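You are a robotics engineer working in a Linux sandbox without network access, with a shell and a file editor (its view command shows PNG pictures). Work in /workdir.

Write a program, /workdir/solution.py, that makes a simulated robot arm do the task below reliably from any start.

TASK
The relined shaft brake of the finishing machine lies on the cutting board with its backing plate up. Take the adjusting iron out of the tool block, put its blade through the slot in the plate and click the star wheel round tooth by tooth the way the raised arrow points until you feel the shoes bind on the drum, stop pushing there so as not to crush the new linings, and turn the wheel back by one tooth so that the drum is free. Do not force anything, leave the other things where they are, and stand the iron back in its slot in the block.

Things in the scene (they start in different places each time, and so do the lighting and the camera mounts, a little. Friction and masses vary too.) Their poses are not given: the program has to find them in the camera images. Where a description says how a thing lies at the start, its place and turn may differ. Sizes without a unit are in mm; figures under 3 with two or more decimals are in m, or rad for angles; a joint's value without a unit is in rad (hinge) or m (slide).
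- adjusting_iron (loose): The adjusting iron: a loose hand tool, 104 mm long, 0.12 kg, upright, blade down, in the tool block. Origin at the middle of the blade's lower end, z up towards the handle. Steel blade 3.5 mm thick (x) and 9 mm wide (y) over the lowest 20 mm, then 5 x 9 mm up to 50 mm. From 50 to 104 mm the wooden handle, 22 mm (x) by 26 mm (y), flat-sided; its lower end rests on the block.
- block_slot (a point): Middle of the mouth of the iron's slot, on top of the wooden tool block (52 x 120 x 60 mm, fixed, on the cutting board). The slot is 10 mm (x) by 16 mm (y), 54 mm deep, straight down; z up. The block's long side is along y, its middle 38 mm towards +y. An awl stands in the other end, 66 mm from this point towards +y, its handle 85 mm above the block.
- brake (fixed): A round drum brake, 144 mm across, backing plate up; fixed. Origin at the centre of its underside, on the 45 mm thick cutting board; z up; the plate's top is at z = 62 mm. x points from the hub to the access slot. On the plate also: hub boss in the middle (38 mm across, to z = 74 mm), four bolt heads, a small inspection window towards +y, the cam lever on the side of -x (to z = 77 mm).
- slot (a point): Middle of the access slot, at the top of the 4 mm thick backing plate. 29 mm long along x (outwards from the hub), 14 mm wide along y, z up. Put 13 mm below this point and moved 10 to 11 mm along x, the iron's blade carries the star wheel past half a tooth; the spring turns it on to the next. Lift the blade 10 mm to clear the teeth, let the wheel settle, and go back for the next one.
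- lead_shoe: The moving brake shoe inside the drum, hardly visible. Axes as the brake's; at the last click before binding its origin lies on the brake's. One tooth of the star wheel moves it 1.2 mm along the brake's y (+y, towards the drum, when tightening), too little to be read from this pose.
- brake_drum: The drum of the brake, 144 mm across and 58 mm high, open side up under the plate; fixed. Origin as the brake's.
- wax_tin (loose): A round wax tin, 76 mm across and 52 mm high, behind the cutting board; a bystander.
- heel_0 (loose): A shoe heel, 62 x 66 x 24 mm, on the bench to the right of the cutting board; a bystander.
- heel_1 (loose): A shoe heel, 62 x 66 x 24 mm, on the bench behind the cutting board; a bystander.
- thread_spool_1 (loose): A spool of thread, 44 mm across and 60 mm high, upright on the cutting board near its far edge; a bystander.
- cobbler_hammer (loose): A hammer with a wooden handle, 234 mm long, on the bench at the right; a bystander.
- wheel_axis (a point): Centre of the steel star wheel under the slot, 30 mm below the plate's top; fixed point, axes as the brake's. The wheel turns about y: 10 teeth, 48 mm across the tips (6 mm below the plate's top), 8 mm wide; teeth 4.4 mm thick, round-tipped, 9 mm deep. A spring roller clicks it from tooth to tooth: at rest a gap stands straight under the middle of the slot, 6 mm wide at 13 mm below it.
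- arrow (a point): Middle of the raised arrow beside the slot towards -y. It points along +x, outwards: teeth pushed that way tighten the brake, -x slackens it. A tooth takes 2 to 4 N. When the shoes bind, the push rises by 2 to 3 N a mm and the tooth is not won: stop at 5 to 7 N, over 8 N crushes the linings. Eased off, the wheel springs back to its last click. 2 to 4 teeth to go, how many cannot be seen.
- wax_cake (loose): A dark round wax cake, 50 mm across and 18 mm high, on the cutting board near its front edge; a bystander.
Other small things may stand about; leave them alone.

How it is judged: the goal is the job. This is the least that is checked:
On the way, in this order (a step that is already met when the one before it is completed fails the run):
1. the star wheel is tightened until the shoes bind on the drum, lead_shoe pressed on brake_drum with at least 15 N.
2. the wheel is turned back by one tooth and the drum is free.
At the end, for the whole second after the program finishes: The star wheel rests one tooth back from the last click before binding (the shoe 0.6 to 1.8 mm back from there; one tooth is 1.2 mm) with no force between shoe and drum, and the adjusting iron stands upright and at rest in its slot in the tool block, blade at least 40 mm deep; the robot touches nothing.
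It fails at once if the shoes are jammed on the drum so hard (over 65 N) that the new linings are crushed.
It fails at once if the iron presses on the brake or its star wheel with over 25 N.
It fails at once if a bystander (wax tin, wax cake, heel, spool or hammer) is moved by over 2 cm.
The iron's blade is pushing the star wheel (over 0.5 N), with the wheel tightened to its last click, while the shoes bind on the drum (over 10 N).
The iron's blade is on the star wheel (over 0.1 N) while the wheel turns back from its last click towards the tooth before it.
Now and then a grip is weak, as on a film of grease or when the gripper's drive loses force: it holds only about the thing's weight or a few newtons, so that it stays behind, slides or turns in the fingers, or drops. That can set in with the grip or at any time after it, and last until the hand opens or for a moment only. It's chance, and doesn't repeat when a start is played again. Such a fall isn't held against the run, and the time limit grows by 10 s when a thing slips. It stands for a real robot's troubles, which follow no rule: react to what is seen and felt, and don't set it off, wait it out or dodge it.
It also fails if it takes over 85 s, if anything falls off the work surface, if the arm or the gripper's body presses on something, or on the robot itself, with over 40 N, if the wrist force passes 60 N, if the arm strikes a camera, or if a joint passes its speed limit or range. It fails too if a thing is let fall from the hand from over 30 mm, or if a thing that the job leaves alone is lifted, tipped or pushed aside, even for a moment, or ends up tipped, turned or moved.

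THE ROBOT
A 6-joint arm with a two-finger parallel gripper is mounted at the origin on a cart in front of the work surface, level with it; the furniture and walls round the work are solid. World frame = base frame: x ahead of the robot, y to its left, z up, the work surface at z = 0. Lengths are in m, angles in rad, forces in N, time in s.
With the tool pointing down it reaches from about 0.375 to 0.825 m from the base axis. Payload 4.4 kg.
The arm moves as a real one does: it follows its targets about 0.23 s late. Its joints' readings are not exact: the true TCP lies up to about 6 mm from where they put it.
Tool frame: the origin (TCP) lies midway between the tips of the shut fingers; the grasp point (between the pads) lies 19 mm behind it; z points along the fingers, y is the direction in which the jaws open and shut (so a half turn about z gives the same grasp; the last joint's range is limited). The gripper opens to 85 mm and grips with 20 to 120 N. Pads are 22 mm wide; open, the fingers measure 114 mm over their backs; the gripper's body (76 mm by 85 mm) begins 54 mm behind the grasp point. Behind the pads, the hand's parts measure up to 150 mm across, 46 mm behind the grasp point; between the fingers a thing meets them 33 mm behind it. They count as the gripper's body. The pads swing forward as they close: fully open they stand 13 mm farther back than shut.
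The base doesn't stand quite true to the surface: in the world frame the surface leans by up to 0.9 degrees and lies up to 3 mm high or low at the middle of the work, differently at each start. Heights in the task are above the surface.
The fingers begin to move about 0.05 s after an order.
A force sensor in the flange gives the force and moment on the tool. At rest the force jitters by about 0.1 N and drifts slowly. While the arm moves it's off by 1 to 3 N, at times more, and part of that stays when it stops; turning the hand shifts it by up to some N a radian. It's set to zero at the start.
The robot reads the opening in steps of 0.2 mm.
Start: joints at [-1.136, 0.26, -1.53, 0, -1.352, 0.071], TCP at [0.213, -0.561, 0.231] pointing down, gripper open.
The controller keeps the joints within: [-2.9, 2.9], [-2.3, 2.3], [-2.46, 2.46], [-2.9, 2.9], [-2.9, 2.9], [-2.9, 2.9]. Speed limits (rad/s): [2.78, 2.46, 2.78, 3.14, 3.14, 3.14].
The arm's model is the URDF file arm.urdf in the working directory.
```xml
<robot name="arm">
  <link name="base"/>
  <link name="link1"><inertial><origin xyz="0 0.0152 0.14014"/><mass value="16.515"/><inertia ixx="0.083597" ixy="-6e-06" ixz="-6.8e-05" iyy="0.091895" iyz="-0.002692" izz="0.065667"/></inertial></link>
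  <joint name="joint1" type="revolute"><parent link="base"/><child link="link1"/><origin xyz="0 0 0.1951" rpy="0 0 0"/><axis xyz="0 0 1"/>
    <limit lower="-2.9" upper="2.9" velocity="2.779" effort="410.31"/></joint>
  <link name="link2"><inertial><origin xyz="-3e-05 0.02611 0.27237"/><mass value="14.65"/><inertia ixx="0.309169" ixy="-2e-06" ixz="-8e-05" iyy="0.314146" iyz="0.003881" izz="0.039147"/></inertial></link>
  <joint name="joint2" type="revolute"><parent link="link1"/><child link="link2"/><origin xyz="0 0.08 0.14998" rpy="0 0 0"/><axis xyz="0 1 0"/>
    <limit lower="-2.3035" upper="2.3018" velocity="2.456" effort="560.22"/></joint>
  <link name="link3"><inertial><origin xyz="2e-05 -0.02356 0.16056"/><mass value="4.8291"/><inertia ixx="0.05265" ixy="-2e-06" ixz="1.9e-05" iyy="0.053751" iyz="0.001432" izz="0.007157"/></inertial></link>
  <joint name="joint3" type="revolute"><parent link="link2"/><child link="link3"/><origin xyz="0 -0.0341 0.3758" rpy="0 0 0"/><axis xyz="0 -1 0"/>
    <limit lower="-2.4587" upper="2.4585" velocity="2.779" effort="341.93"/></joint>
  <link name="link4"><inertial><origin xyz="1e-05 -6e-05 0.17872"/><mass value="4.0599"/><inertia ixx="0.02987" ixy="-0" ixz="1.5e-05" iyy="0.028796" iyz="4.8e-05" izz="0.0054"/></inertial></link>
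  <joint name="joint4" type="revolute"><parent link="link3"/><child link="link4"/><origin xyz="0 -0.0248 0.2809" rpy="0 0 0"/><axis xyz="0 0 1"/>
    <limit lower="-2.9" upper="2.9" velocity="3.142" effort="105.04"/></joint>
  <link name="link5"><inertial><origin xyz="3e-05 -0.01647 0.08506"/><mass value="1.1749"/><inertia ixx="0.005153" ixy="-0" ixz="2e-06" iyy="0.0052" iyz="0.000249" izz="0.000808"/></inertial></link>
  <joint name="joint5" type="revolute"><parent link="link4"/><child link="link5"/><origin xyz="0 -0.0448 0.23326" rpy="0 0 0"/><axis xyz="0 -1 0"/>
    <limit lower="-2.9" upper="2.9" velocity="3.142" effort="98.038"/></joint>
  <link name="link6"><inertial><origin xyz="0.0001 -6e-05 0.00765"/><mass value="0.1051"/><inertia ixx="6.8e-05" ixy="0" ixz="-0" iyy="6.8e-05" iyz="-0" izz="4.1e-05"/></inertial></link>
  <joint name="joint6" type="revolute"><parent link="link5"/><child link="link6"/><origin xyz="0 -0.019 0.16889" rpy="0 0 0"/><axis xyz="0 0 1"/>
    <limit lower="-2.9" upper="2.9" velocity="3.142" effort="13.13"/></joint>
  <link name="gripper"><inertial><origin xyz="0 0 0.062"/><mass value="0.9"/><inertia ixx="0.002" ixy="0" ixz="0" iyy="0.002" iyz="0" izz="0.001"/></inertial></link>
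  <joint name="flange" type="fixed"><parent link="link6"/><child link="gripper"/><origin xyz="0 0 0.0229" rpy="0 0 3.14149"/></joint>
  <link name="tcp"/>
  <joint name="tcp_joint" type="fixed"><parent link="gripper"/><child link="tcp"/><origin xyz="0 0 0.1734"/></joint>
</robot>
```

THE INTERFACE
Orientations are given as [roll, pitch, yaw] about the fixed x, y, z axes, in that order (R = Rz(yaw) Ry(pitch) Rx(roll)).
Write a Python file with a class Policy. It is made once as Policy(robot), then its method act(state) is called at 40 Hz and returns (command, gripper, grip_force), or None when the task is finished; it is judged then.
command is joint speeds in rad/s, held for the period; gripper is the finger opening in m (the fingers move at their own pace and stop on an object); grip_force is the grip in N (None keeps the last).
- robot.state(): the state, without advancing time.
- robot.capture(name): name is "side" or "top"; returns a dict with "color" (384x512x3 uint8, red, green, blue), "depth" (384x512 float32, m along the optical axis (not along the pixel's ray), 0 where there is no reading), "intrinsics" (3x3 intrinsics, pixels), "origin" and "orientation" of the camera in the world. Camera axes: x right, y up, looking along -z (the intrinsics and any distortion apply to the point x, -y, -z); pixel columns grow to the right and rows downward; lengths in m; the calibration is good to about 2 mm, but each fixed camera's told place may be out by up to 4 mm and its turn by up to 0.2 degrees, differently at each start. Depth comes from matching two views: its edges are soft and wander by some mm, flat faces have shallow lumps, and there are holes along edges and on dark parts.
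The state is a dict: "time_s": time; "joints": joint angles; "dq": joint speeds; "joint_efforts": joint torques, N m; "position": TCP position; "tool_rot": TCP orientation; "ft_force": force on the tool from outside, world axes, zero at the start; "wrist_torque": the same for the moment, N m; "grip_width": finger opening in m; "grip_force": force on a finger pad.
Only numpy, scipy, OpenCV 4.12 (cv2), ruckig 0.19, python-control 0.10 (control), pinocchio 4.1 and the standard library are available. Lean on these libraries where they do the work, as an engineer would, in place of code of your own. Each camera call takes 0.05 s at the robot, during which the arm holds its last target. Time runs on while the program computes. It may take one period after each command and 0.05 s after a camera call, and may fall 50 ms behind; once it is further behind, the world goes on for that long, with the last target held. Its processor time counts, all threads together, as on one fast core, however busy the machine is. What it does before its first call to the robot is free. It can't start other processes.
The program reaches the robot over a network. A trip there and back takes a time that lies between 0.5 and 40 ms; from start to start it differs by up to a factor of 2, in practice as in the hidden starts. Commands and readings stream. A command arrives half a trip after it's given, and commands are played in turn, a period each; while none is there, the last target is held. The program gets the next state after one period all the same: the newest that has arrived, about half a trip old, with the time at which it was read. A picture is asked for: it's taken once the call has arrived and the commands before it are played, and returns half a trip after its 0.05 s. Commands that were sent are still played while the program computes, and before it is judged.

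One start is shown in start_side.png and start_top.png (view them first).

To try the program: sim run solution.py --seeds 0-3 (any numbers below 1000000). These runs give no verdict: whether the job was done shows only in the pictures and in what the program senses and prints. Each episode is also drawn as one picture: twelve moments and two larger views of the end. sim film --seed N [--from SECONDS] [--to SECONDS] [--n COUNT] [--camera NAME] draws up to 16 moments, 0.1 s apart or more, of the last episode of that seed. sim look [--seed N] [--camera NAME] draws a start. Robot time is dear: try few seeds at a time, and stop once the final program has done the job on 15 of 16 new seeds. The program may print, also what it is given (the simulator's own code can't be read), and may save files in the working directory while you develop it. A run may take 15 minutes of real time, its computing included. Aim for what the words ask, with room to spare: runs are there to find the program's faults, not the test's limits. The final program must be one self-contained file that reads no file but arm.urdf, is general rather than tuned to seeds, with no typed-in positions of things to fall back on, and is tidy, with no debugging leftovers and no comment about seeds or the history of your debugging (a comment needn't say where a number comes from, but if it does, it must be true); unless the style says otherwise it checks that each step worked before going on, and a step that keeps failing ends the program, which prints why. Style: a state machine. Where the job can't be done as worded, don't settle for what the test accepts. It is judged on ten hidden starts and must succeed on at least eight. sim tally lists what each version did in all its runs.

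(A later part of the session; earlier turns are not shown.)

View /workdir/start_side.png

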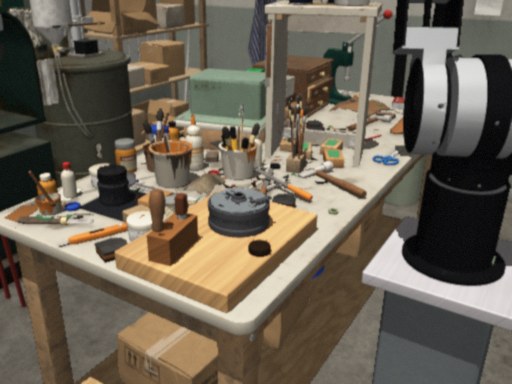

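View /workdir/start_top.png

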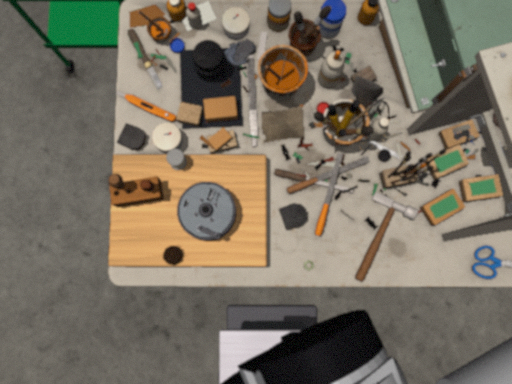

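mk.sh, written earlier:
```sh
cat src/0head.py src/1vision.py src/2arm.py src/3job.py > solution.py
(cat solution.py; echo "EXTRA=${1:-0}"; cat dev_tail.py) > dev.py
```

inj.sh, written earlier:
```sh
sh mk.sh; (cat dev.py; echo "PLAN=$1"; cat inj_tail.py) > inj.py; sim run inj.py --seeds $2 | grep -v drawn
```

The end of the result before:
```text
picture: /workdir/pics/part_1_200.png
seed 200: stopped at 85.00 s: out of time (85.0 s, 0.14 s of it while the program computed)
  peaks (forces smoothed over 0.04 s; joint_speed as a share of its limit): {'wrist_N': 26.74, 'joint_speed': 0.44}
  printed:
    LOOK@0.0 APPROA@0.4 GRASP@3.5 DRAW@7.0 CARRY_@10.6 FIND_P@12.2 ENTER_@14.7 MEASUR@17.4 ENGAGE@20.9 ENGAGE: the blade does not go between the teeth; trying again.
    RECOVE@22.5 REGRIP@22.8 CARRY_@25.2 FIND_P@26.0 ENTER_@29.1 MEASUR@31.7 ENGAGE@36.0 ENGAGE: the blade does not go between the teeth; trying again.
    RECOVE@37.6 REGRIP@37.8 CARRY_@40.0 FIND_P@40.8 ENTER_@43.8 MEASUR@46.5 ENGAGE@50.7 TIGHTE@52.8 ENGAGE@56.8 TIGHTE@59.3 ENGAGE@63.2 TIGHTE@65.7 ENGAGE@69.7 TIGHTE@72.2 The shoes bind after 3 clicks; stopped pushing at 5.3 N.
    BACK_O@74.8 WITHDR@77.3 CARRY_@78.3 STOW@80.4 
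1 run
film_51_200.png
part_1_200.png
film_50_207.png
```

```bash
cd /workdir; k=$(ls -t data | head -1 | tr -dc 0-9); echo $k; python3 pl.py $k slot,13,25.5 slot,28,40 slot,43,60
```

View /workdir/pics/a.png

```text
64301
```

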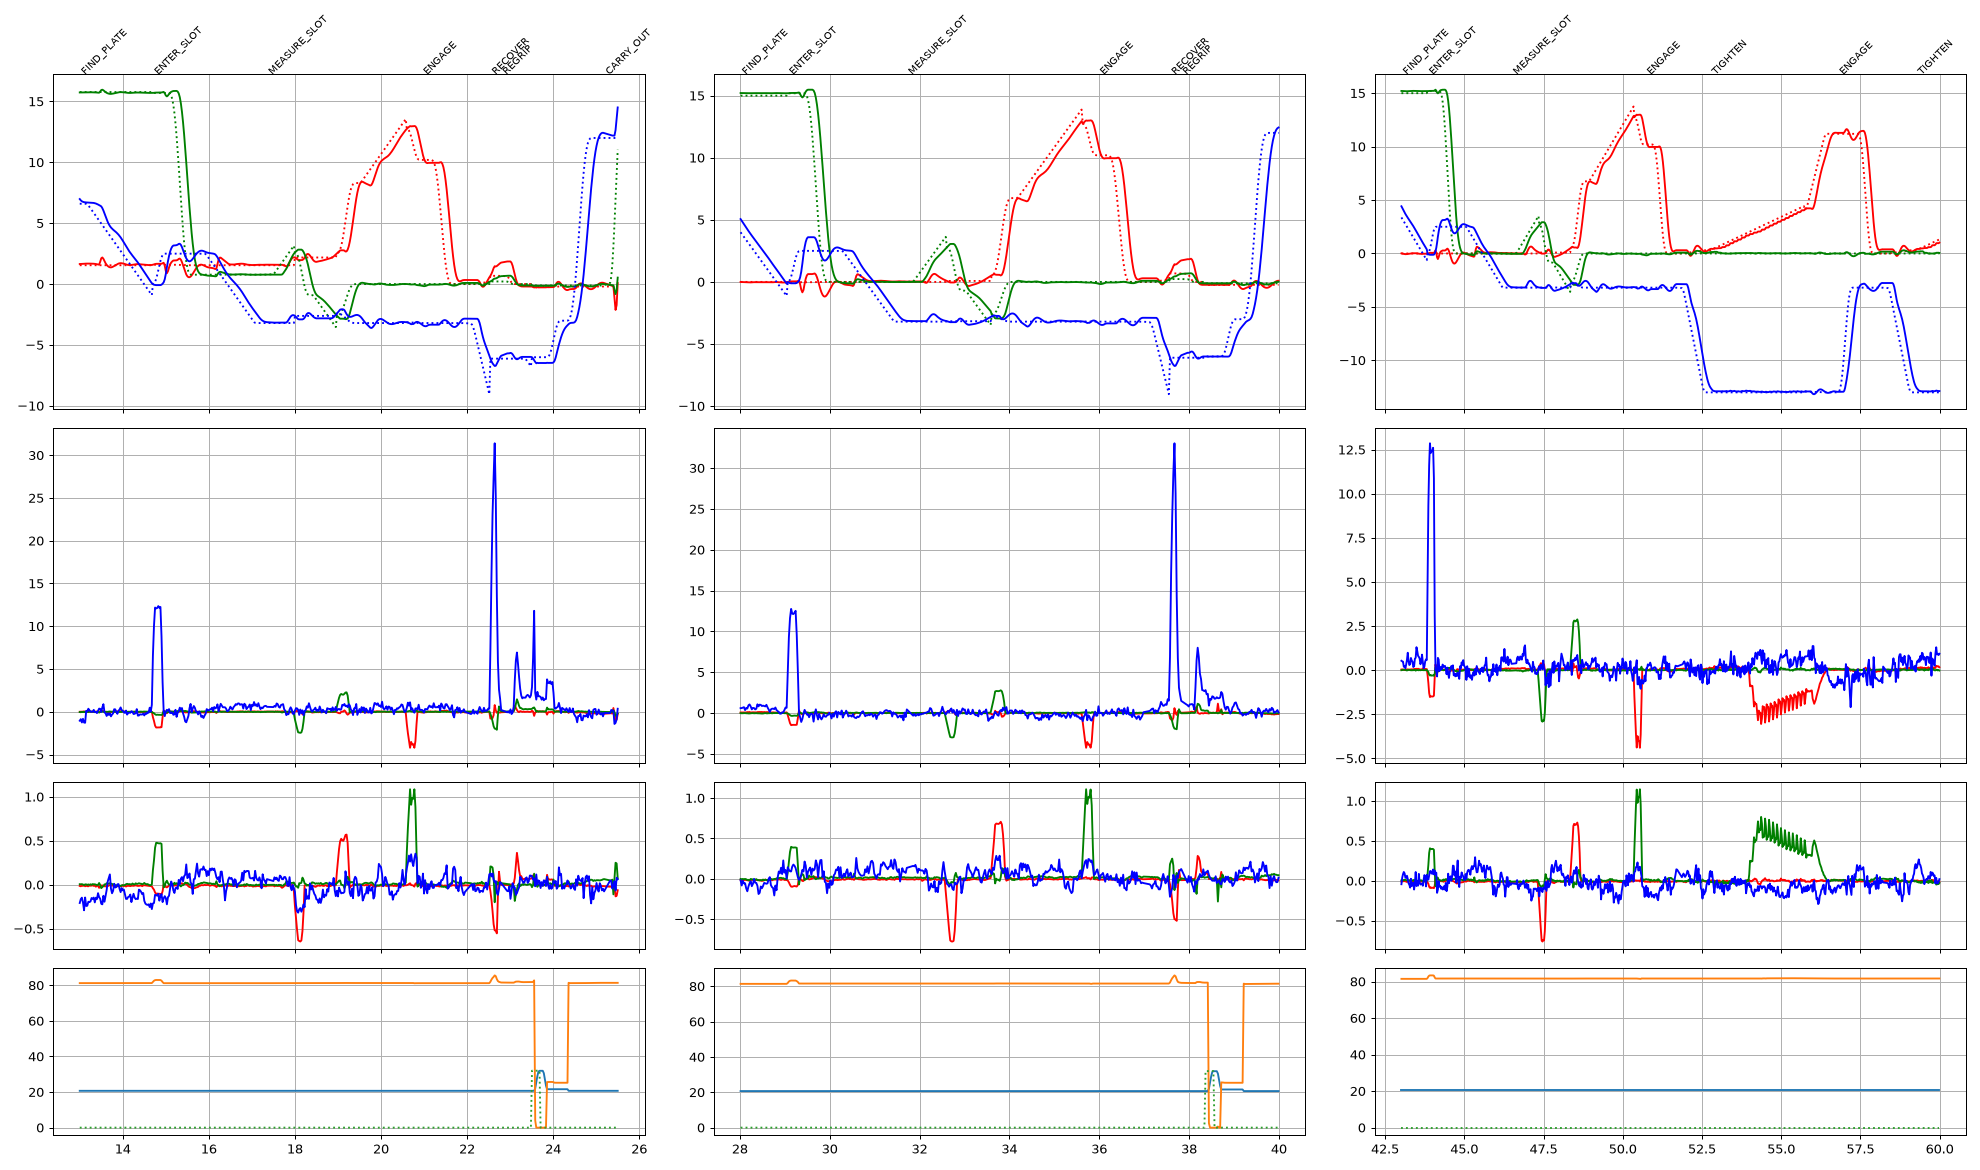

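```bash
cd /workdir; python3 - <<'E'
def sub(f,*ps):
    s=open(f).read()
    for a,b in ps:
        assert a in s,a
        s=s.replace(a,b)
    open(f,'w').write(s)
sub('src/0head.py',("WORK_Z =","TIPS_Z = -6 * MM  # top of a tooth that points straight up\nWORK_Z ="))
sub('src/3job.py',("    ENGAGE = auto()","    FEEL_WHEEL = auto()\n    ENGAGE = auto()"),
("                  State.ENGAGE, State","                  State.FEEL_WHEEL, State.ENGAGE, State"),
('''        yield from arm.move(slot.world([STROKE - MM, 0, CLEAR_Z]), 0.03, settle=0)
        return State.ENGAGE
''','''        return State.FEEL_WHEEL

    def feel_wheel(self):
        """Go down slowly the first time; if the wheel hangs between two clicks, push it on to the next."""
        arm, slot = self.arm, self.slot
        for x in (0.0, -STROKE / 2):
            if (yield from arm.move(slot.world([x, 0, CLEAR_Z]), 0.05, settle=0.3)) or not self.iron_secure():
                return self.retry("the iron moved in the fingers")
            arm.tare(sideways=False)
            if (yield from self.touch(-Z, CLEAR_Z - TIPS_Z + 2.5 * MM, TOUCH_FORCE)) is None:
                break
            yield from self.to_height(slot.origin[2] + CLEAR_Z, 0.03, settle=0.1)
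        else:
            return self.retry("no gap between the teeth is felt")
        if not (yield from self.sink_blade(x)):
            return self.retry("the blade does not go between the teeth")
        if x < 0 and (yield from arm.move(slot.world([0.5 * MM, 0, WORK_Z]), TOUCH_SPEED,
                                          until=self.bumped(4, 4), settle=0.5)):
            return self.retry("the wheel does not go on to its next click")
        return State.TIGHTEN
'''),
('''            if (yield from arm.move(slot.world([x, 0, CLEAR_Z]), 0.05, settle=0.3)) or not self.iron_secure():''','''            yield from arm.move(slot.world([x, 0, CLEAR_Z]), 0.05, settle=0.3)
            if not self.iron_secure():'''),
("if (yield from arm.move(slot.world([0.3 * MM, 0, WORK_Z]), 0.015, until=self.bumped(3, 3.5), settle=0.1)):","if not (yield from self.sink_blade(0.3 * MM)):"),
('''    # States.
''','''    def sink_blade(self, x):
        """Lower the blade to its working depth at `x` along the slot; returns whether it got there."""
        goal = self.slot.world([x, 0, WORK_Z])
        return not (yield from self.arm.move(goal, 0.015, until=self.bumped(3, 3.5), settle=0.1))

    # States.
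'''))
E
sh mk.sh; sim run dev.py --seeds 200 | grep -v drawn;python3 pl.py 64301 slot,19,37 slot,37,56
```

View /workdir/pics/a.png

```text
seed 200: ran (57.25 s, 0.06 s of it while the program computed)
  peaks (forces smoothed over 0.04 s; joint_speed as a share of its limit): {'wrist_N': 10.83, 'joint_speed': 0.44}
  printed:
    LOOK@0.0 APPROA@0.4 GRASP@3.5 DRAW@7.0 CARRY_@10.6 FIND_P@12.2 ENTER_@14.7 MEASUR@17.4 FEEL_W@20.6 TIGHTE@27.4 ENGAGE@31.3 TIGHTE@33.7 ENGAGE@37.7 TIGHTE@40.1 The shoes bind after 2 clicks; stopped pushing at 5.4 N.
    BACK_O@42.7 WITHDR@45.3 CARRY_@46.2 STOW@48.4 RELEAS@54.3 Done: the wheel is one tooth back and the iron stands in the block.
    DONE@55.8 
    key 64301 clicks 2 bind 5.89 slot err [-1.5 -0.8  0.4] yaws [-4.  3.] sight [1, 1, 1, 1, 1, 1, 1, 1, 1, 0] 
     {'LOOK': 0, 'APPROA': 0, 'GRASP': 8.0, 'DRAW': 7.7, 'CARRY_': 2.8, 'FIND_P': 1.5, 'ENTER_': 12.5, 'MEASUR': 2.5, 'FEEL_W': 7.7, 'TIGHTE': 6.3, 'ENGAGE': 1.2, 'BACK_O': 6.0, 'WITHDR': 1.7, 'STOW': 1.7, 'RELEAS': 13.0, 'DONE': 0.9}
1 run
```

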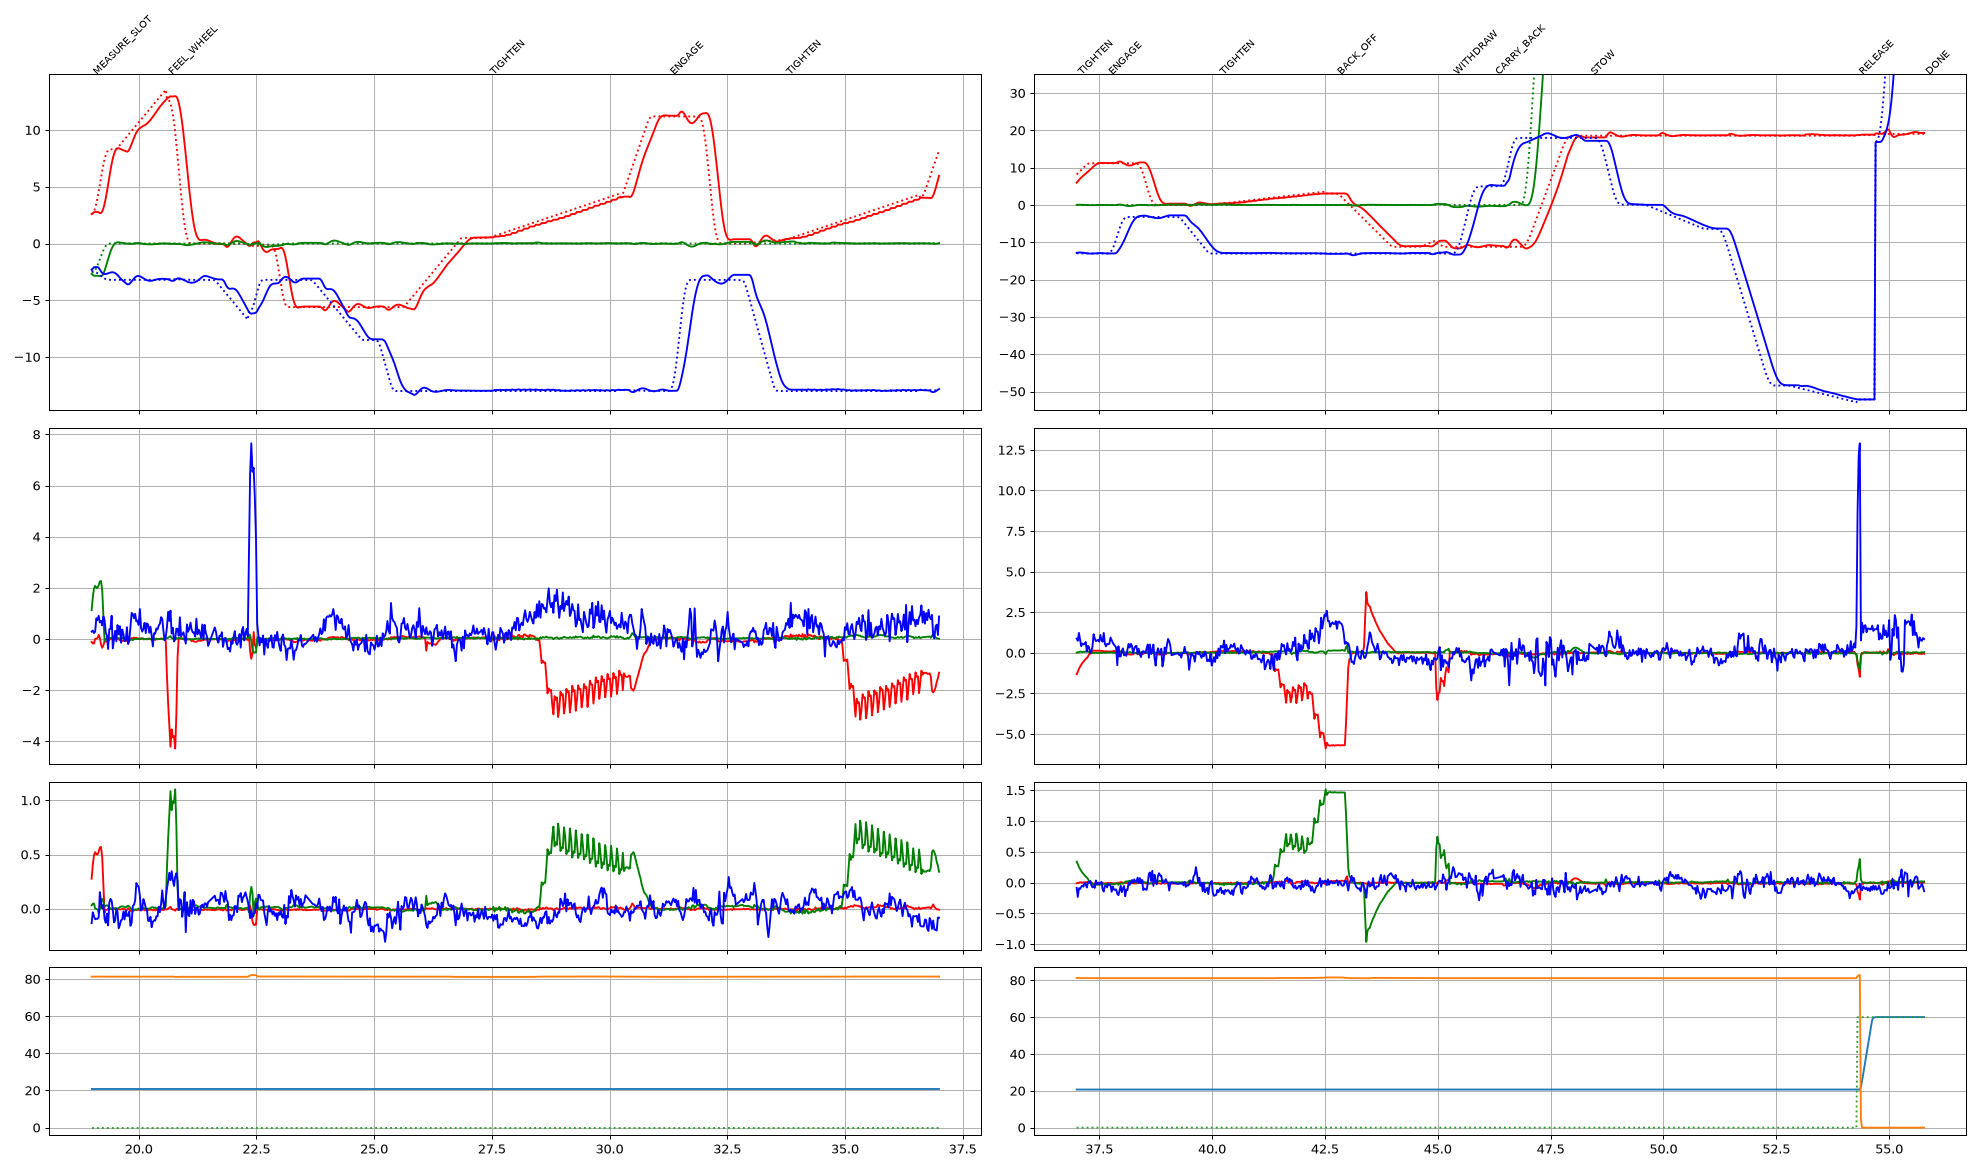

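```bash
cd /workdir; python3 - <<'E'
s=open('src/0head.py').read()
s=s.replace("with the blade. The job runs as a state machine.","with the blade. The side camera and the pad force\ntell whether the iron slips in the fingers. The job runs as a state machine.").rstrip()+"\n\n"
open('src/0head.py','w').write(s)
E
sh mk.sh; python3 -m pyflakes solution.py; awk 'length>120' solution.py; sim run solution.py --seeds 300-315 | grep -v -e drawn -e printed
```

```text
solution.py:874:9: local variable 'arm' is assigned to but never used
seed 300: ran (60.46 s)
  peaks (forces smoothed over 0.04 s; joint_speed as a share of its limit): {'wrist_N': 11.03, 'joint_speed': 0.42}
    The shoes bind after 3 clicks; stopped pushing at 5.6 N.
    Done: the wheel is one tooth back and the iron stands in the block.
seed 301: ran (78.1 s)
  peaks (forces smoothed over 0.04 s; joint_speed as a share of its limit): {'wrist_N': 9.57, 'joint_speed': 0.42}
    MEASURE_SLOT: the side of the slot is not felt; trying again.
    The shoes bind after 4 clicks; stopped pushing at 5.6 N.
    Done: the wheel is one tooth back and the iron stands in the block.
seed 302: ran (54.5 s)
  peaks (forces smoothed over 0.04 s; joint_speed as a share of its limit): {'wrist_N': 10.36, 'joint_speed': 0.42}
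    The shoes bind after 2 clicks; stopped pushing at 5.5 N.
    Done: the wheel is one tooth back and the iron stands in the block.
seed 303: ran (61.77 s)
  peaks (forces smoothed over 0.04 s; joint_speed as a share of its limit): {'wrist_N': 9.89, 'joint_speed': 0.45}
    The shoes bind after 3 clicks; stopped pushing at 5.7 N.
    Done: the wheel is one tooth back and the iron stands in the block.
seed 304: ran (53.65 s)
  peaks (forces smoothed over 0.04 s; joint_speed as a share of its limit): {'wrist_N': 10.19, 'joint_speed': 0.49}
    The shoes bind after 2 clicks; stopped pushing at 5.6 N.
    Done: the wheel is one tooth back and the iron stands in the block.
seed 305: ran (54.77 s)
  peaks (forces smoothed over 0.04 s; joint_speed as a share of its limit): {'wrist_N': 10.93, 'joint_speed': 0.42}
    The shoes bind after 2 clicks; stopped pushing at 5.7 N.
    Done: the wheel is one tooth back and the iron stands in the block.
seed 306: ran (64.15 s)
  peaks (forces smoothed over 0.04 s; joint_speed as a share of its limit): {'wrist_N': 12.66, 'joint_speed': 0.42}
    The shoes bind after 3 clicks; stopped pushing at 5.8 N.
    Done: the wheel is one tooth back and the iron stands in the block.
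seed 307: ran (58.28 s, 0.05 s of it while the program computed)
  peaks (forces smoothed over 0.04 s; joint_speed as a share of its limit): {'wrist_N': 11.17, 'joint_speed': 0.47}
    The shoes bind after 2 clicks; stopped pushing at 5.5 N.
    Done: the wheel is one tooth back and the iron stands in the block.
seed 308: stopped at 85.00 s: out of time (85.0 s)
  peaks (forces smoothed over 0.04 s; joint_speed as a share of its limit): {'wrist_N': 8.56, 'joint_speed': 0.44}
    MEASURE_SLOT: the side of the slot is not felt; trying again.
    MEASURE_SLOT: the side of the slot is not felt; trying again.
    The shoes bind after 3 clicks; stopped pushing at 5.5 N.
    STOW: the blade sticks on its way into the block; trying again.
seed 309: ran (67.82 s)
  peaks (forces smoothed over 0.04 s; joint_speed as a share of its limit): {'wrist_N': 10.52, 'joint_speed': 0.46}
    The shoes bind after 4 clicks; stopped pushing at 5.3 N.
    Done: the wheel is one tooth back and the iron stands in the block.
seed 310: ran (53.48 s)
  peaks (forces smoothed over 0.04 s; joint_speed as a share of its limit): {'wrist_N': 9.31, 'joint_speed': 0.49}
    The shoes bind after 2 clicks; stopped pushing at 5.8 N.
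    Done: the wheel is one tooth back and the iron stands in the block.
seed 311: ran (59.73 s)
  peaks (forces smoothed over 0.04 s; joint_speed as a share of its limit): {'wrist_N': 10.0, 'joint_speed': 0.45}
    The shoes bind after 3 clicks; stopped pushing at 5.3 N.
    Done: the wheel is one tooth back and the iron stands in the block.
seed 312: ran (59.54 s, 0.07 s of it while the program computed)
  peaks (forces smoothed over 0.04 s; joint_speed as a share of its limit): {'wrist_N': 10.49, 'joint_speed': 0.42}
    The shoes bind after 3 clicks; stopped pushing at 5.8 N.
    Done: the wheel is one tooth back and the iron stands in the block.
seed 313: ran (60.23 s)
  peaks (forces smoothed over 0.04 s; joint_speed as a share of its limit): {'wrist_N': 10.76, 'joint_speed': 0.44}
    The shoes bind after 3 clicks; stopped pushing at 5.3 N.
    Done: the wheel is one tooth back and the iron stands in the block.
seed 314: ran (54.53 s)
  peaks (forces smoothed over 0.04 s; joint_speed as a share of its limit): {'wrist_N': 12.55, 'joint_speed': 0.43}
    The shoes bind after 2 clicks; stopped pushing at 5.9 N.
    Done: the wheel is one tooth back and the iron stands in the block.
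seed 315: ran (53.25 s)
  peaks (forces smoothed over 0.04 s; joint_speed as a share of its limit): {'wrist_N': 9.83, 'joint_speed': 0.46}
    The shoes bind after 2 clicks; stopped pushing at 5.4 N.
    Done: the wheel is one tooth back and the iron stands in the block.
16 run
```

```bash
cd /workdir; sim run dev.py --seeds 308 | grep -v drawn; k=$(ls -t data | head -1 | tr -dc 0-9); python3 pl.py $k slot,12,26 slot,26,45 block,70,85
```

View /workdir/pics/a.png

```text
seed 308: ran (74.18 s, 0.07 s of it while the program computed)
  peaks (forces smoothed over 0.04 s; joint_speed as a share of its limit): {'wrist_N': 10.7, 'joint_speed': 0.44}
  printed:
    LOOK@0.0 APPROA@0.4 GRASP@3.5 DRAW@7.0 CARRY_@10.4 FIND_P@12.0 ENTER_@14.5 MEASUR@17.1 MEASURE_SLOT: the side of the slot is not felt; trying again.
    RECOVE@18.8 REGRIP@19.0 CARRY_@24.4 FIND_P@25.2 ENTER_@28.2 MEASUR@30.9 FEEL_W@35.0 TIGHTE@37.9 ENGAGE@42.1 TIGHTE@44.6 ENGAGE@48.5 TIGHTE@51.0 ENGAGE@54.9 TIGHTE@57.4 The shoes bind after 3 clicks; stopped pushing at 5.6 N.
    BACK_O@59.9 WITHDR@62.4 CARRY_@63.3 STOW@65.4 RELEAS@71.2 Done: the wheel is one tooth back and the iron stands in the block.
    DONE@72.7 
    key 77217 clicks 3 bind 5.63 slot err [-0.8  2.5  1.2] yaws [ -1. -24.] sight [1, 2, 2, 2, 2, 2, 2, 2, 2, 2, 2, 2, 2, 2] 
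     {'LOOK': 0, 'APPROA': 0, 'GRASP': 5.7, 'DRAW': 3.0, 'CARRY_': 3.1, 'FIND_P': 2.4, 'ENTER_': 12.3, 'MEASUR': 3.1, 'RECOVE': 0.7, 'REGRIP': 4.7, 'FEEL_W': 5.3, 'TIGHTE': 5.9, 'ENGAGE': 1.5, 'BACK_O': 6.0, 'WITHDR': 0.9, 'STOW': 2.1, 'RELEAS': 10.3, 'DONE': 0.2}
1 run
```

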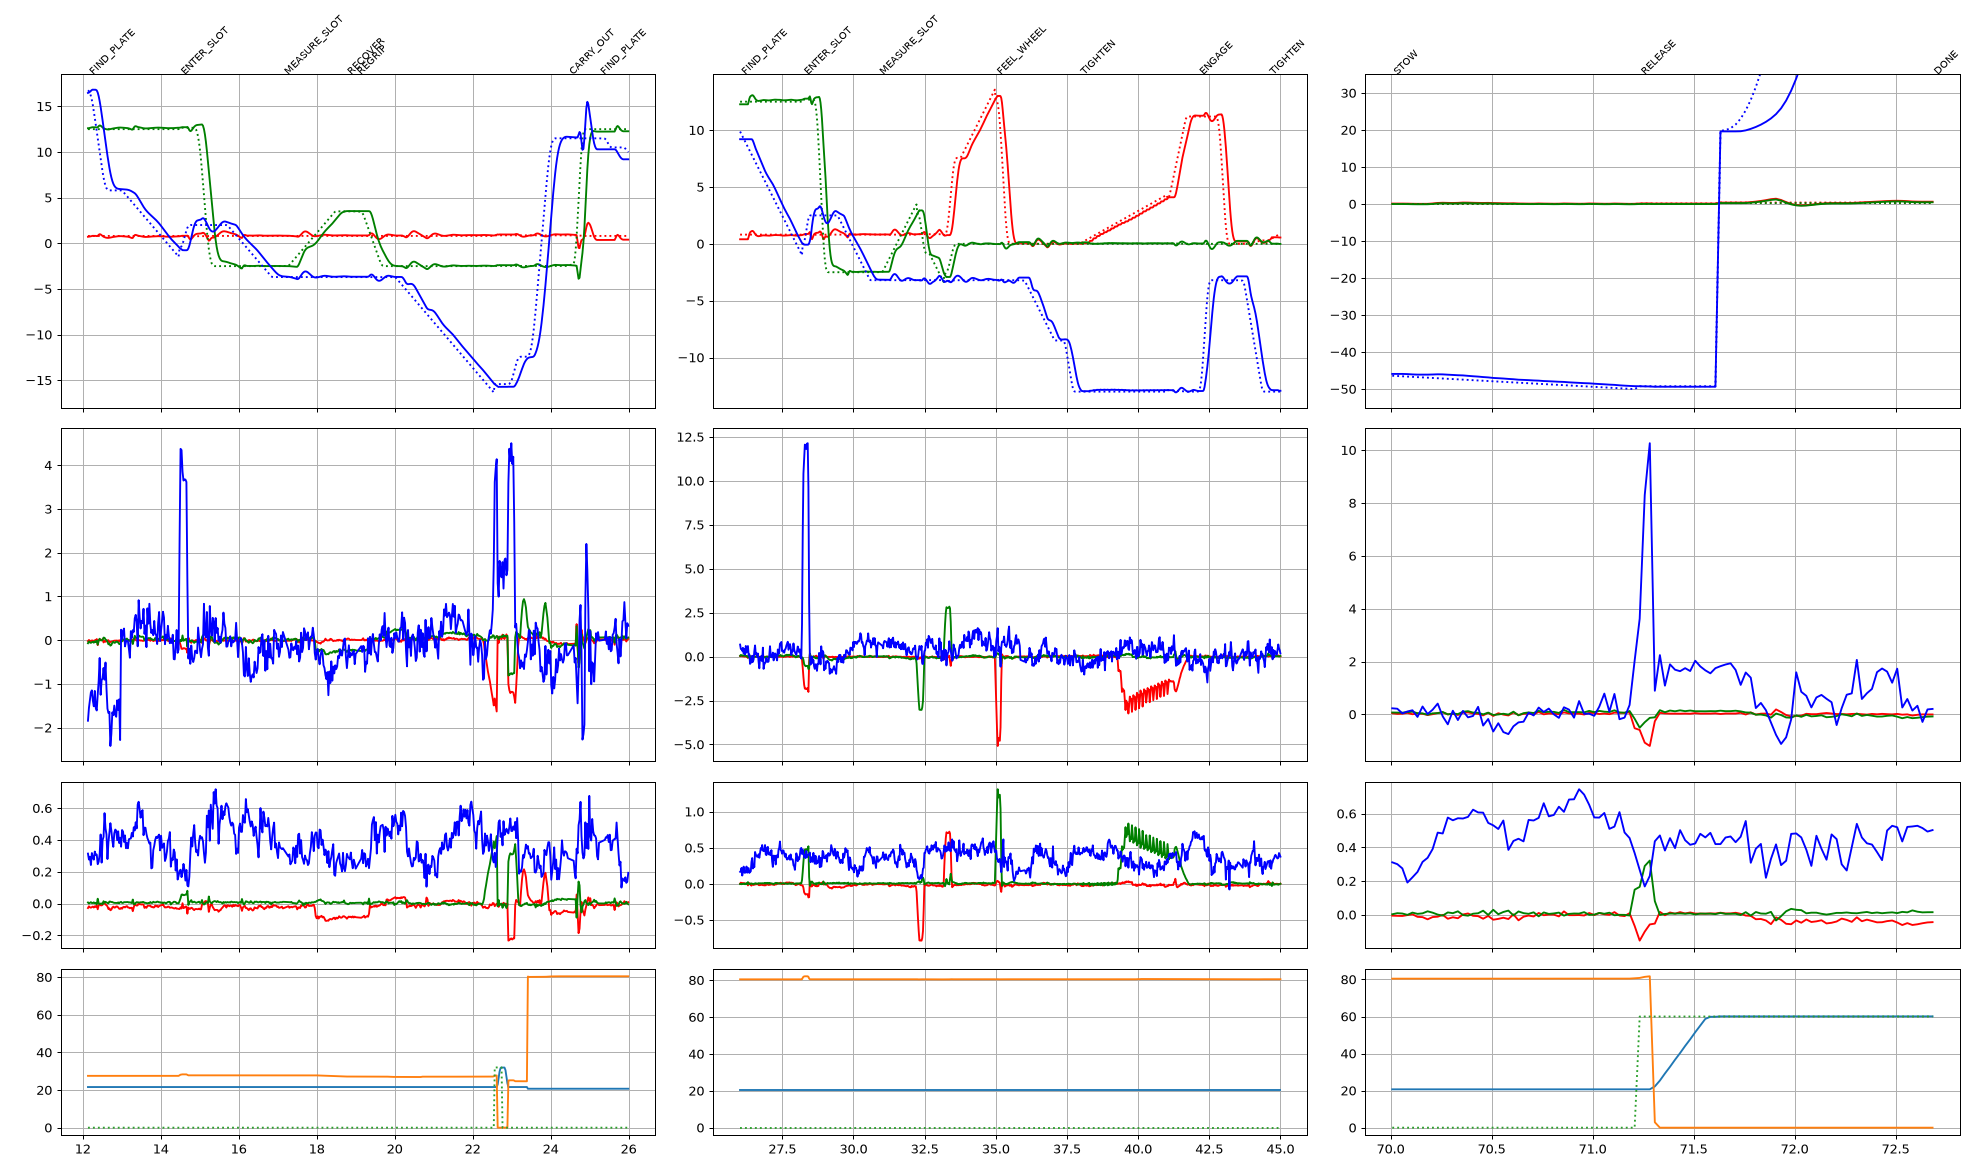

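```bash
cd /workdir; python3 - <<'E'
def sub(f,*ps):
    s=open(f).read()
    for a,b in ps:
        assert a in s,a
        s=s.replace(a,b)
    open(f,'w').write(s)
sub('src/0head.py',("ROOT_Z = -15 * MM  # bottom of the gap between two teeth","ROOT_Z = -15 * MM  # bottom of the gap under the middle of the slot\nSIDE_ROOT_Z = -18 * MM  # the same at either end of a stroke"))
sub('src/3job.py',("        self.block = self.slot = None ","        self.recent_grips = deque([self.grip], maxlen=8)  # the fingers take a moment to follow\n        self.block = self.slot = None "),
("        return self.arm.command(), self.op","        self.recent_grips.append(self.grip)\n        return self.arm.command(), self.op"),
('''        return abs(reading["grip_width"] - HANDLE_WIDTH) < 2 * MM and reading["grip_force"] > 0.7 * LIGHT_GRIP''','''        return (abs(reading["grip_width"] - HANDLE_WIDTH) < 2 * MM
                and reading["grip_force"] > 0.7 * min(self.recent_grips))'''),
('''        arm, plate_z = self.arm, self.slot.origin[2]
        caught = yield from self.to_height(plate_z + 5''','''        plate_z = self.slot.origin[2]
        caught = yield from self.to_height(plate_z + 5'''),
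('''        in_slot = abs(tip[1]) < 11 * MM and tip[2] < -2 * MM
''','''        in_slot = abs(tip[1]) < 11 * MM and tip[2] < -2 * MM
        floor = ROOT_Z if abs(tip[1]) < 2 * SLOT_PLAY[1] else 0.0
'''),
("            gap = 0.0 if abs(tip[0]) < STROKE - 2 * MM else np.sign(tip[0]) * STROKE\n","            gap, floor = (0.0, ROOT_Z) if abs(tip[0]) < STROKE - 2 * MM else (np.sign(tip[0]) * STROKE, SIDE_ROOT_Z)\n"),
("        floor = ROOT_Z if in_slot or abs(tip[1]) < 2 * SLOT_PLAY[1] else 0.0\n",""),
('''        yield from self.touch(-Z, max(tip[2] - floor + HEIGHT_MARGIN, 0), TOUCH_FORCE)
''','''        landing = yield from self.touch(-Z, max(tip[2] - floor + HEIGHT_MARGIN, 0), TOUCH_FORCE)
        as_measured = (self.slot_measured and in_slot and max(self.setbacks.values()) == 1
                       and landing is not None and abs(slot.local(landing)[2] - floor) < 1.2 * MM)
'''),
("            arm.shift_point(slide * Z)\n","            as_measured = False\n            arm.shift_point(slide * Z)\n"),
('''        self.grip = GRIP_FORCE
        yield from self.to_height(slot.origin[2] + 12''','''        self.grip = GRIP_FORCE
        if as_measured and not self.adjusted:
            yield from self.to_height(slot.origin[2] + CLEAR_Z, 0.05, settle=0.1)
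            return State.FEEL_WHEEL
        yield from self.to_height(slot.origin[2] + 12'''))
E
sh inj.sh "{87574:('TIGHTEN',1.8,99,3,0),15000:('ENGAGE',.1,99,3,0),12070:('BACK_OFF',.8,99,3,0)}" 6-8; python3 -m pyflakes solution.py; awk 'length>120' solution.py
```

```text
seed 6: ran (83.28 s, 0.12 s of it while the program computed)
  peaks (forces smoothed over 0.04 s; joint_speed as a share of its limit): {'wrist_N': 19.1, 'joint_speed': 0.44}
  printed:
    LOOK@0.0 APPROA@0.4 GRASP@3.4 DRAW@6.9 [weak=True 7.40 14.3] DRAW: the grip has gone weak; trying again.
    RECOVE@7.4 STOW@7.7 [weak=False 7.85 80.7] STOW: the blade sticks on its way into the block; trying again.
    RECOVE@8.5 STOW@8.8 GRASP@10.2 DRAW@12.6 CARRY_@16.5 FIND_P@18.0 ENTER_@21.4 MEASUR@24.1 FEEL_W@27.6 TIGHTE@30.6 <<weak 32.4>> TIGHTEN: the grip has gone weak; trying again.
    RECOVE@32.5 [weak=True 32.62 15.2] REGRIP@32.7 [weak=False 32.73 5.6] <<end 33.6 F=2.1 w=21.94>> CARRY_@35.5 FIND_P@36.3 ENTER_@38.4 MEASUR@41.1 FEEL_W@44.8 TIGHTE@47.7 ENGAGE@51.7 TIGHTE@54.2 ENGAGE@57.9 TIGHTE@60.4 ENGAGE@64.2 TIGHTE@66.6 The shoes bind after 3 clicks; stopped pushing at 5.4 N.
    BACK_O@69.0 WITHDR@71.4 CARRY_@72.4 STOW@74.4 RELEAS@80.3 Done: the wheel is one tooth back and the iron stands in the block.
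    DONE@81.8 
    key 87574 clicks 3 bind 5.38 slot err [-1.1 -0.1 -0.6] yaws [-13.   8.] sight [-3, -3, 0, 1, 1, 1, 1, -3, -3, 1, 1, 1, 1, 1, 1, 0, 0] 
     {'LOOK': 0, 'APPROA': 0, 'GRASP': 18.8, 'DRAW': 13.1, 'RECOVE': 4.3, 'STOW': 28.4, 'CARRY_': 3.6, 'FIND_P': 2.4, 'ENTER_': 13.3, 'MEASUR': 3.8, 'FEEL_W': 5.1, 'TIGHTE': 6.3, 'REGRIP': 7.6, 'ENGAGE': 1.9, 'BACK_O': 6.2, 'WITHDR': 1.2, 'RELEAS': 6.7, 'DONE': 0.9}
seed 7: ran (60.5 s, 0.07 s of it while the program computed)
  peaks (forces smoothed over 0.04 s; joint_speed as a share of its limit): {'wrist_N': 10.92, 'joint_speed': 0.45}
  printed:
    LOOK@0.0 APPROA@0.4 GRASP@3.5 DRAW@7.6 CARRY_@11.5 FIND_P@13.2 ENTER_@16.1 MEASUR@18.8 FEEL_W@22.5 TIGHTE@25.5 ENGAGE@29.5 <<weak 29.6>> ENGAGE: the grip has gone weak; trying again.
    RECOVE@29.8 [weak=True 29.94 13.6] REGRIP@30.1 [weak=False 30.07 3.9] <<end 32.1 F=3.6 w=21.90>> FEEL_W@33.5 TIGHTE@36.5 ENGAGE@40.9 TIGHTE@43.3 The shoes bind after 2 clicks; stopped pushing at 5.8 N.
    BACK_O@46.1 WITHDR@48.7 CARRY_@49.6 STOW@51.8 RELEAS@57.6 Done: the wheel is one tooth back and the iron stands in the block.
    DONE@59.0 
    key 15000 clicks 2 bind 5.78 slot err [-1.9  2.1 -1.4] yaws [-1. 22.] sight [1, 2, 2, 2, 2, 1, 1, 2, 0, 0] 
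     {'LOOK': 0, 'APPROA': 0, 'GRASP': 9.2, 'DRAW': 6.1, 'CARRY_': 3.6, 'FIND_P': 2.9, 'ENTER_': 13.3, 'MEASUR': 3.1, 'FEEL_W': 4.6, 'TIGHTE': 6.4, 'ENGAGE': 1.8, 'RECOVE': 4.0, 'REGRIP': 4.8, 'BACK_O': 6.1, 'WITHDR': 1.1, 'STOW': 2.0, 'RELEAS': 8.6, 'DONE': 1.4}
seed 8: ran (62.24 s, 0.06 s of it while the program computed)
  peaks (forces smoothed over 0.04 s; joint_speed as a share of its limit): {'wrist_N': 10.48, 'joint_speed': 0.43}
  printed:
    LOOK@0.0 APPROA@0.4 GRASP@3.5 DRAW@7.0 CARRY_@10.6 FIND_P@12.0 ENTER_@14.6 MEASUR@17.3 FEEL_W@20.8 TIGHTE@23.8 ENGAGE@27.8 TIGHTE@30.3 ENGAGE@34.1 TIGHTE@36.6 The shoes bind after 2 clicks; stopped pushing at 5.4 N.
    BACK_O@39.1 <<weak 39.9>> BACK_OFF: the grip has gone weak; trying again.
    RECOVE@40.0 [weak=True 40.13 14.9] REGRIP@40.2 [weak=False 40.21 9.5] <<end 41.9 F=3.6 w=21.91>> FEEL_W@43.3 TIGHTE@45.8 The shoes bind after 2 clicks; stopped pushing at 5.5 N.
    BACK_O@48.1 WITHDR@50.5 CARRY_@51.5 STOW@53.4 RELEAS@59.3 Done: the wheel is one tooth back and the iron stands in the block.
    DONE@60.8 
    key 12070 clicks 2 bind 5.96 slot err [-0.2 -0.7  0.1] yaws [-2. -6.] sight [0, 1, 1, 1, 1, 1, 1, 1, 1, 0, 0] 
     {'LOOK': 0, 'APPROA': 0, 'GRASP': 10.6, 'DRAW': 10.3, 'CARRY_': 3.5, 'FIND_P': 2.5, 'ENTER_': 12.2, 'MEASUR': 3.7, 'FEEL_W': 5.0, 'TIGHTE': 6.4, 'ENGAGE': 1.5, 'BACK_O': 6.3, 'RECOVE': 1.7, 'REGRIP': 8.3, 'WITHDR': 1.4, 'STOW': 1.6, 'RELEAS': 9.0, 'DONE': 0.9}
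3 run
```

```bash
cd /workdir; python3 - <<'E'
s=open('src/3job.py').read()
a="        if (yield from self.to_height(near_seat, 0.04, until=self.bumped(6, 4), settle=0.25)):\n"
assert a in s
s=s.replace(a,"        stopped = yield from self.to_height(near_seat, 0.04, until=self.bumped(6, 4), settle=0.25)\n        if stopped and arm.point[2] > near_seat + HEIGHT_MARGIN:\n")
open('src/3job.py','w').write(s)
E
sh mk.sh; python3 -m pyflakes solution.py; sim run solution.py --seeds 400-415 | grep -v printed
```

```text
seed 400: ran (61.55 s)
  peaks (forces smoothed over 0.04 s; joint_speed as a share of its limit): {'wrist_N': 10.3, 'joint_speed': 0.42}
    The shoes bind after 3 clicks; stopped pushing at 5.4 N.
    Done: the wheel is one tooth back and the iron stands in the block.
seed 401: ran (59.5 s)
  peaks (forces smoothed over 0.04 s; joint_speed as a share of its limit): {'wrist_N': 11.43, 'joint_speed': 0.43}
    The shoes bind after 3 clicks; stopped pushing at 5.5 N.
    Done: the wheel is one tooth back and the iron stands in the block.
seed 402: ran (53.21 s)
  peaks (forces smoothed over 0.04 s; joint_speed as a share of its limit): {'wrist_N': 10.93, 'joint_speed': 0.43}
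    The shoes bind after 2 clicks; stopped pushing at 5.6 N.
    Done: the wheel is one tooth back and the iron stands in the block.
seed 403: ran (54.42 s)
  peaks (forces smoothed over 0.04 s; joint_speed as a share of its limit): {'wrist_N': 10.51, 'joint_speed': 0.44}
    The shoes bind after 2 clicks; stopped pushing at 5.4 N.
    Done: the wheel is one tooth back and the iron stands in the block.
seed 404: ran (59.55 s)
  peaks (forces smoothed over 0.04 s; joint_speed as a share of its limit): {'wrist_N': 10.19, 'joint_speed': 0.46}
    The shoes bind after 3 clicks; stopped pushing at 5.7 N.
    Done: the wheel is one tooth back and the iron stands in the block.
seed 405: ran (72.22 s)
  peaks (forces smoothed over 0.04 s; joint_speed as a share of its limit): {'wrist_N': 11.47, 'joint_speed': 0.5}
    DRAW: the grip has gone weak; trying again.
    The shoes bind after 4 clicks; stopped pushing at 5.5 N.
    Done: the wheel is one tooth back and the iron stands in the block.
seed 406: ran (66.84 s)
  peaks (forces smoothed over 0.04 s; joint_speed as a share of its limit): {'wrist_N': 11.57, 'joint_speed': 0.44}
    The shoes bind after 4 clicks; stopped pushing at 5.4 N.
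    Done: the wheel is one tooth back and the iron stands in the block.
seed 407: ran (67.64 s)
  peaks (forces smoothed over 0.04 s; joint_speed as a share of its limit): {'wrist_N': 9.13, 'joint_speed': 0.44}
    The shoes bind after 4 clicks; stopped pushing at 5.5 N.
    Done: the wheel is one tooth back and the iron stands in the block.
seed 408: ran (66.77 s)
  peaks (forces smoothed over 0.04 s; joint_speed as a share of its limit): {'wrist_N': 11.13, 'joint_speed': 0.45}
    The shoes bind after 4 clicks; stopped pushing at 5.5 N.
    Done: the wheel is one tooth back and the iron stands in the block.
seed 409: ran (60.4 s)
  peaks (forces smoothed over 0.04 s; joint_speed as a share of its limit): {'wrist_N': 11.16, 'joint_speed': 0.42}
    The shoes bind after 3 clicks; stopped pushing at 5.5 N.
    Done: the wheel is one tooth back and the iron stands in the block.
seed 410: ran (54.11 s)
  peaks (forces smoothed over 0.04 s; joint_speed as a share of its limit): {'wrist_N': 13.01, 'joint_speed': 0.42}
    The shoes bind after 2 clicks; stopped pushing at 5.3 N.
    Done: the wheel is one tooth back and the iron stands in the block.
seed 411: ran (53.18 s)
  peaks (forces smoothed over 0.04 s; joint_speed as a share of its limit): {'wrist_N': 9.59, 'joint_speed': 0.44}
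    The shoes bind after 2 clicks; stopped pushing at 5.7 N.
    Done: the wheel is one tooth back and the iron stands in the block.
seed 412: ran (59.78 s)
  peaks (forces smoothed over 0.04 s; joint_speed as a share of its limit): {'wrist_N': 10.37, 'joint_speed': 0.44}
    The shoes bind after 3 clicks; stopped pushing at 5.9 N.
    Done: the wheel is one tooth back and the iron stands in the block.
seed 413: ran (61.16 s)
  peaks (forces smoothed over 0.04 s; joint_speed as a share of its limit): {'wrist_N': 11.24, 'joint_speed': 0.46}
    The shoes bind after 3 clicks; stopped pushing at 5.3 N.
    Done: the wheel is one tooth back and the iron stands in the block.
seed 414: ran (60.94 s)
  peaks (forces smoothed over 0.04 s; joint_speed as a share of its limit): {'wrist_N': 9.67, 'joint_speed': 0.43}
    The shoes bind after 3 clicks; stopped pushing at 5.6 N.
    Done: the wheel is one tooth back and the iron stands in the block.
seed 415: ran (53.62 s)
  peaks (forces smoothed over 0.04 s; joint_speed as a share of its limit): {'wrist_N': 11.44, 'joint_speed': 0.42}
    The shoes bind after 2 clicks; stopped pushing at 5.7 N.
    Done: the wheel is one tooth back and the iron stands in the block.
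seed 400 drawn, picture: /workdir/pics/film_88_400.png
seed 401 drawn, picture: /workdir/pics/film_88_401.png
seed 402 drawn, picture: /workdir/pics/film_88_402.png
seed 403 drawn, picture: /workdir/pics/film_88_403.png
seed 404 drawn, picture: /workdir/pics/film_88_404.png
seed 405 drawn, picture: /workdir/pics/film_88_405.png
seed 406 drawn, picture: /workdir/pics/film_88_406.png
seed 407 drawn, picture: /workdir/pics/film_88_407.png
seed 408 drawn, picture: /workdir/pics/film_88_408.png
seed 409 drawn, picture: /workdir/pics/film_88_409.png
seed 410 drawn, picture: /workdir/pics/film_88_410.png
seed 411 drawn, picture: /workdir/pics/film_88_411.png
seed 412 drawn, picture: /workdir/pics/film_88_412.png
seed 413 drawn, picture: /workdir/pics/film_88_413.png
seed 414 drawn, picture: /workdir/pics/film_88_414.png
seed 415 drawn, picture: /workdir/pics/film_88_415.png
16 run
```

View /workdir/pics/film_88_405.png

```bash
cd /workdir; sim tally | tail -40; grep -n -i -E "seed|pickle|open\(" solution.py; wc -l solution.py; mkdir -p dev_files; mv data src *.sh $(ls *.py | grep -v '^solution.py$') dev_files/; ls
```

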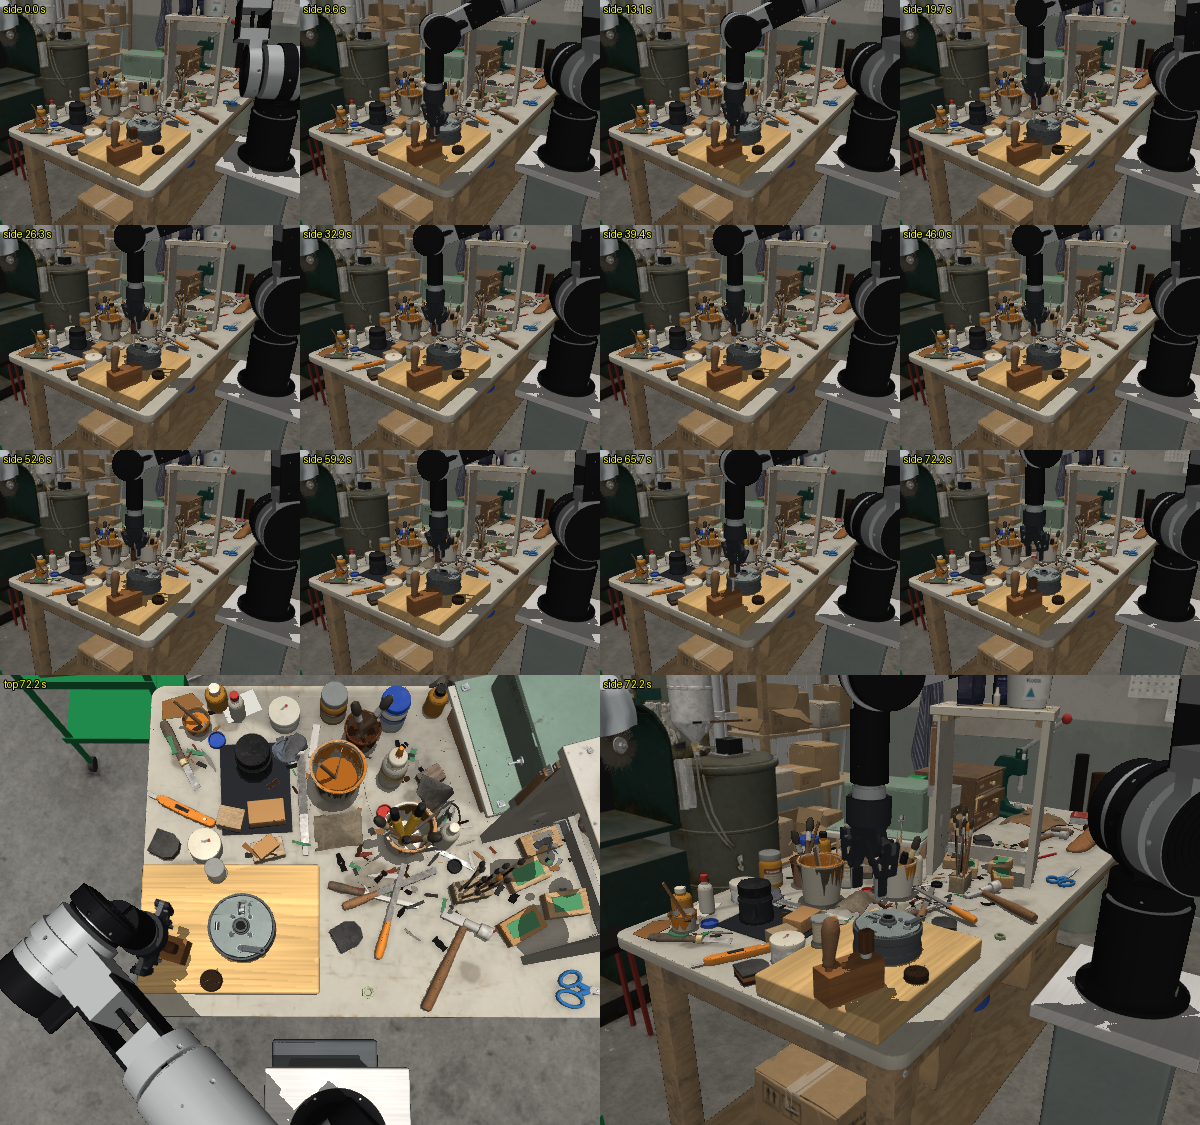

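```text
versions 1-5: 16 runs
version 6, dev.py: 6 runs, on seeds 6-11; peak wrist force 24 N, highest fall 26 mm, largest shift of a thing to be left alone 0 mm
version 7, inj.py: 5 runs, on seeds 6-10; peak wrist force 19 N, highest fall 1 mm, largest shift of a thing to be left alone 0 mm
version 8, inj.py: 5 runs, on seeds 6-10; peak wrist force 17 N, highest fall 8 mm, largest shift of a thing to be left alone 0 mm
version 9, solution.py: 8 runs, on seeds 100-107; peak wrist force 12 N, highest fall 0 mm, largest shift of a thing to be left alone 0 mm
version 10, dev.py: 2 runs, on seeds 103,105; peak wrist force 12 N, highest fall 0 mm, largest shift of a thing to be left alone 0 mm
version 11, solution.py: 8 runs, on seeds 200-207; peak wrist force 26 N, highest fall 0 mm, largest shift of a thing to be left alone 0 mm
version 12, dev.py: 1 runs, on seeds 200; peak wrist force 27 N, highest fall 0 mm, largest shift of a thing to be left alone 0 mm
version 13, dev.py: 1 runs, on seeds 200; peak wrist force 11 N, highest fall 0 mm, largest shift of a thing to be left alone 0 mm
version 14, solution.py: 16 runs, on seeds 300-315; peak wrist force 13 N, highest fall 0 mm, largest shift of a thing to be left alone 0 mm
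version 15, dev.py: 1 runs, on seeds 308; peak wrist force 11 N, highest fall 0 mm, largest shift of a thing to be left alone 0 mm
version 16, inj.py: 3 runs, on seeds 6-8; peak wrist force 19 N, highest fall 0 mm, largest shift of a thing to be left alone 0 mm
version 17, solution.py as it stands: 16 runs, on seeds 400-415; peak wrist force 13 N, highest fall 0 mm, largest shift of a thing to be left alone 0 mm
976 solution.py
arm.urdf
dev_files
pics
solution.py
start_side.png
start_top.png
```

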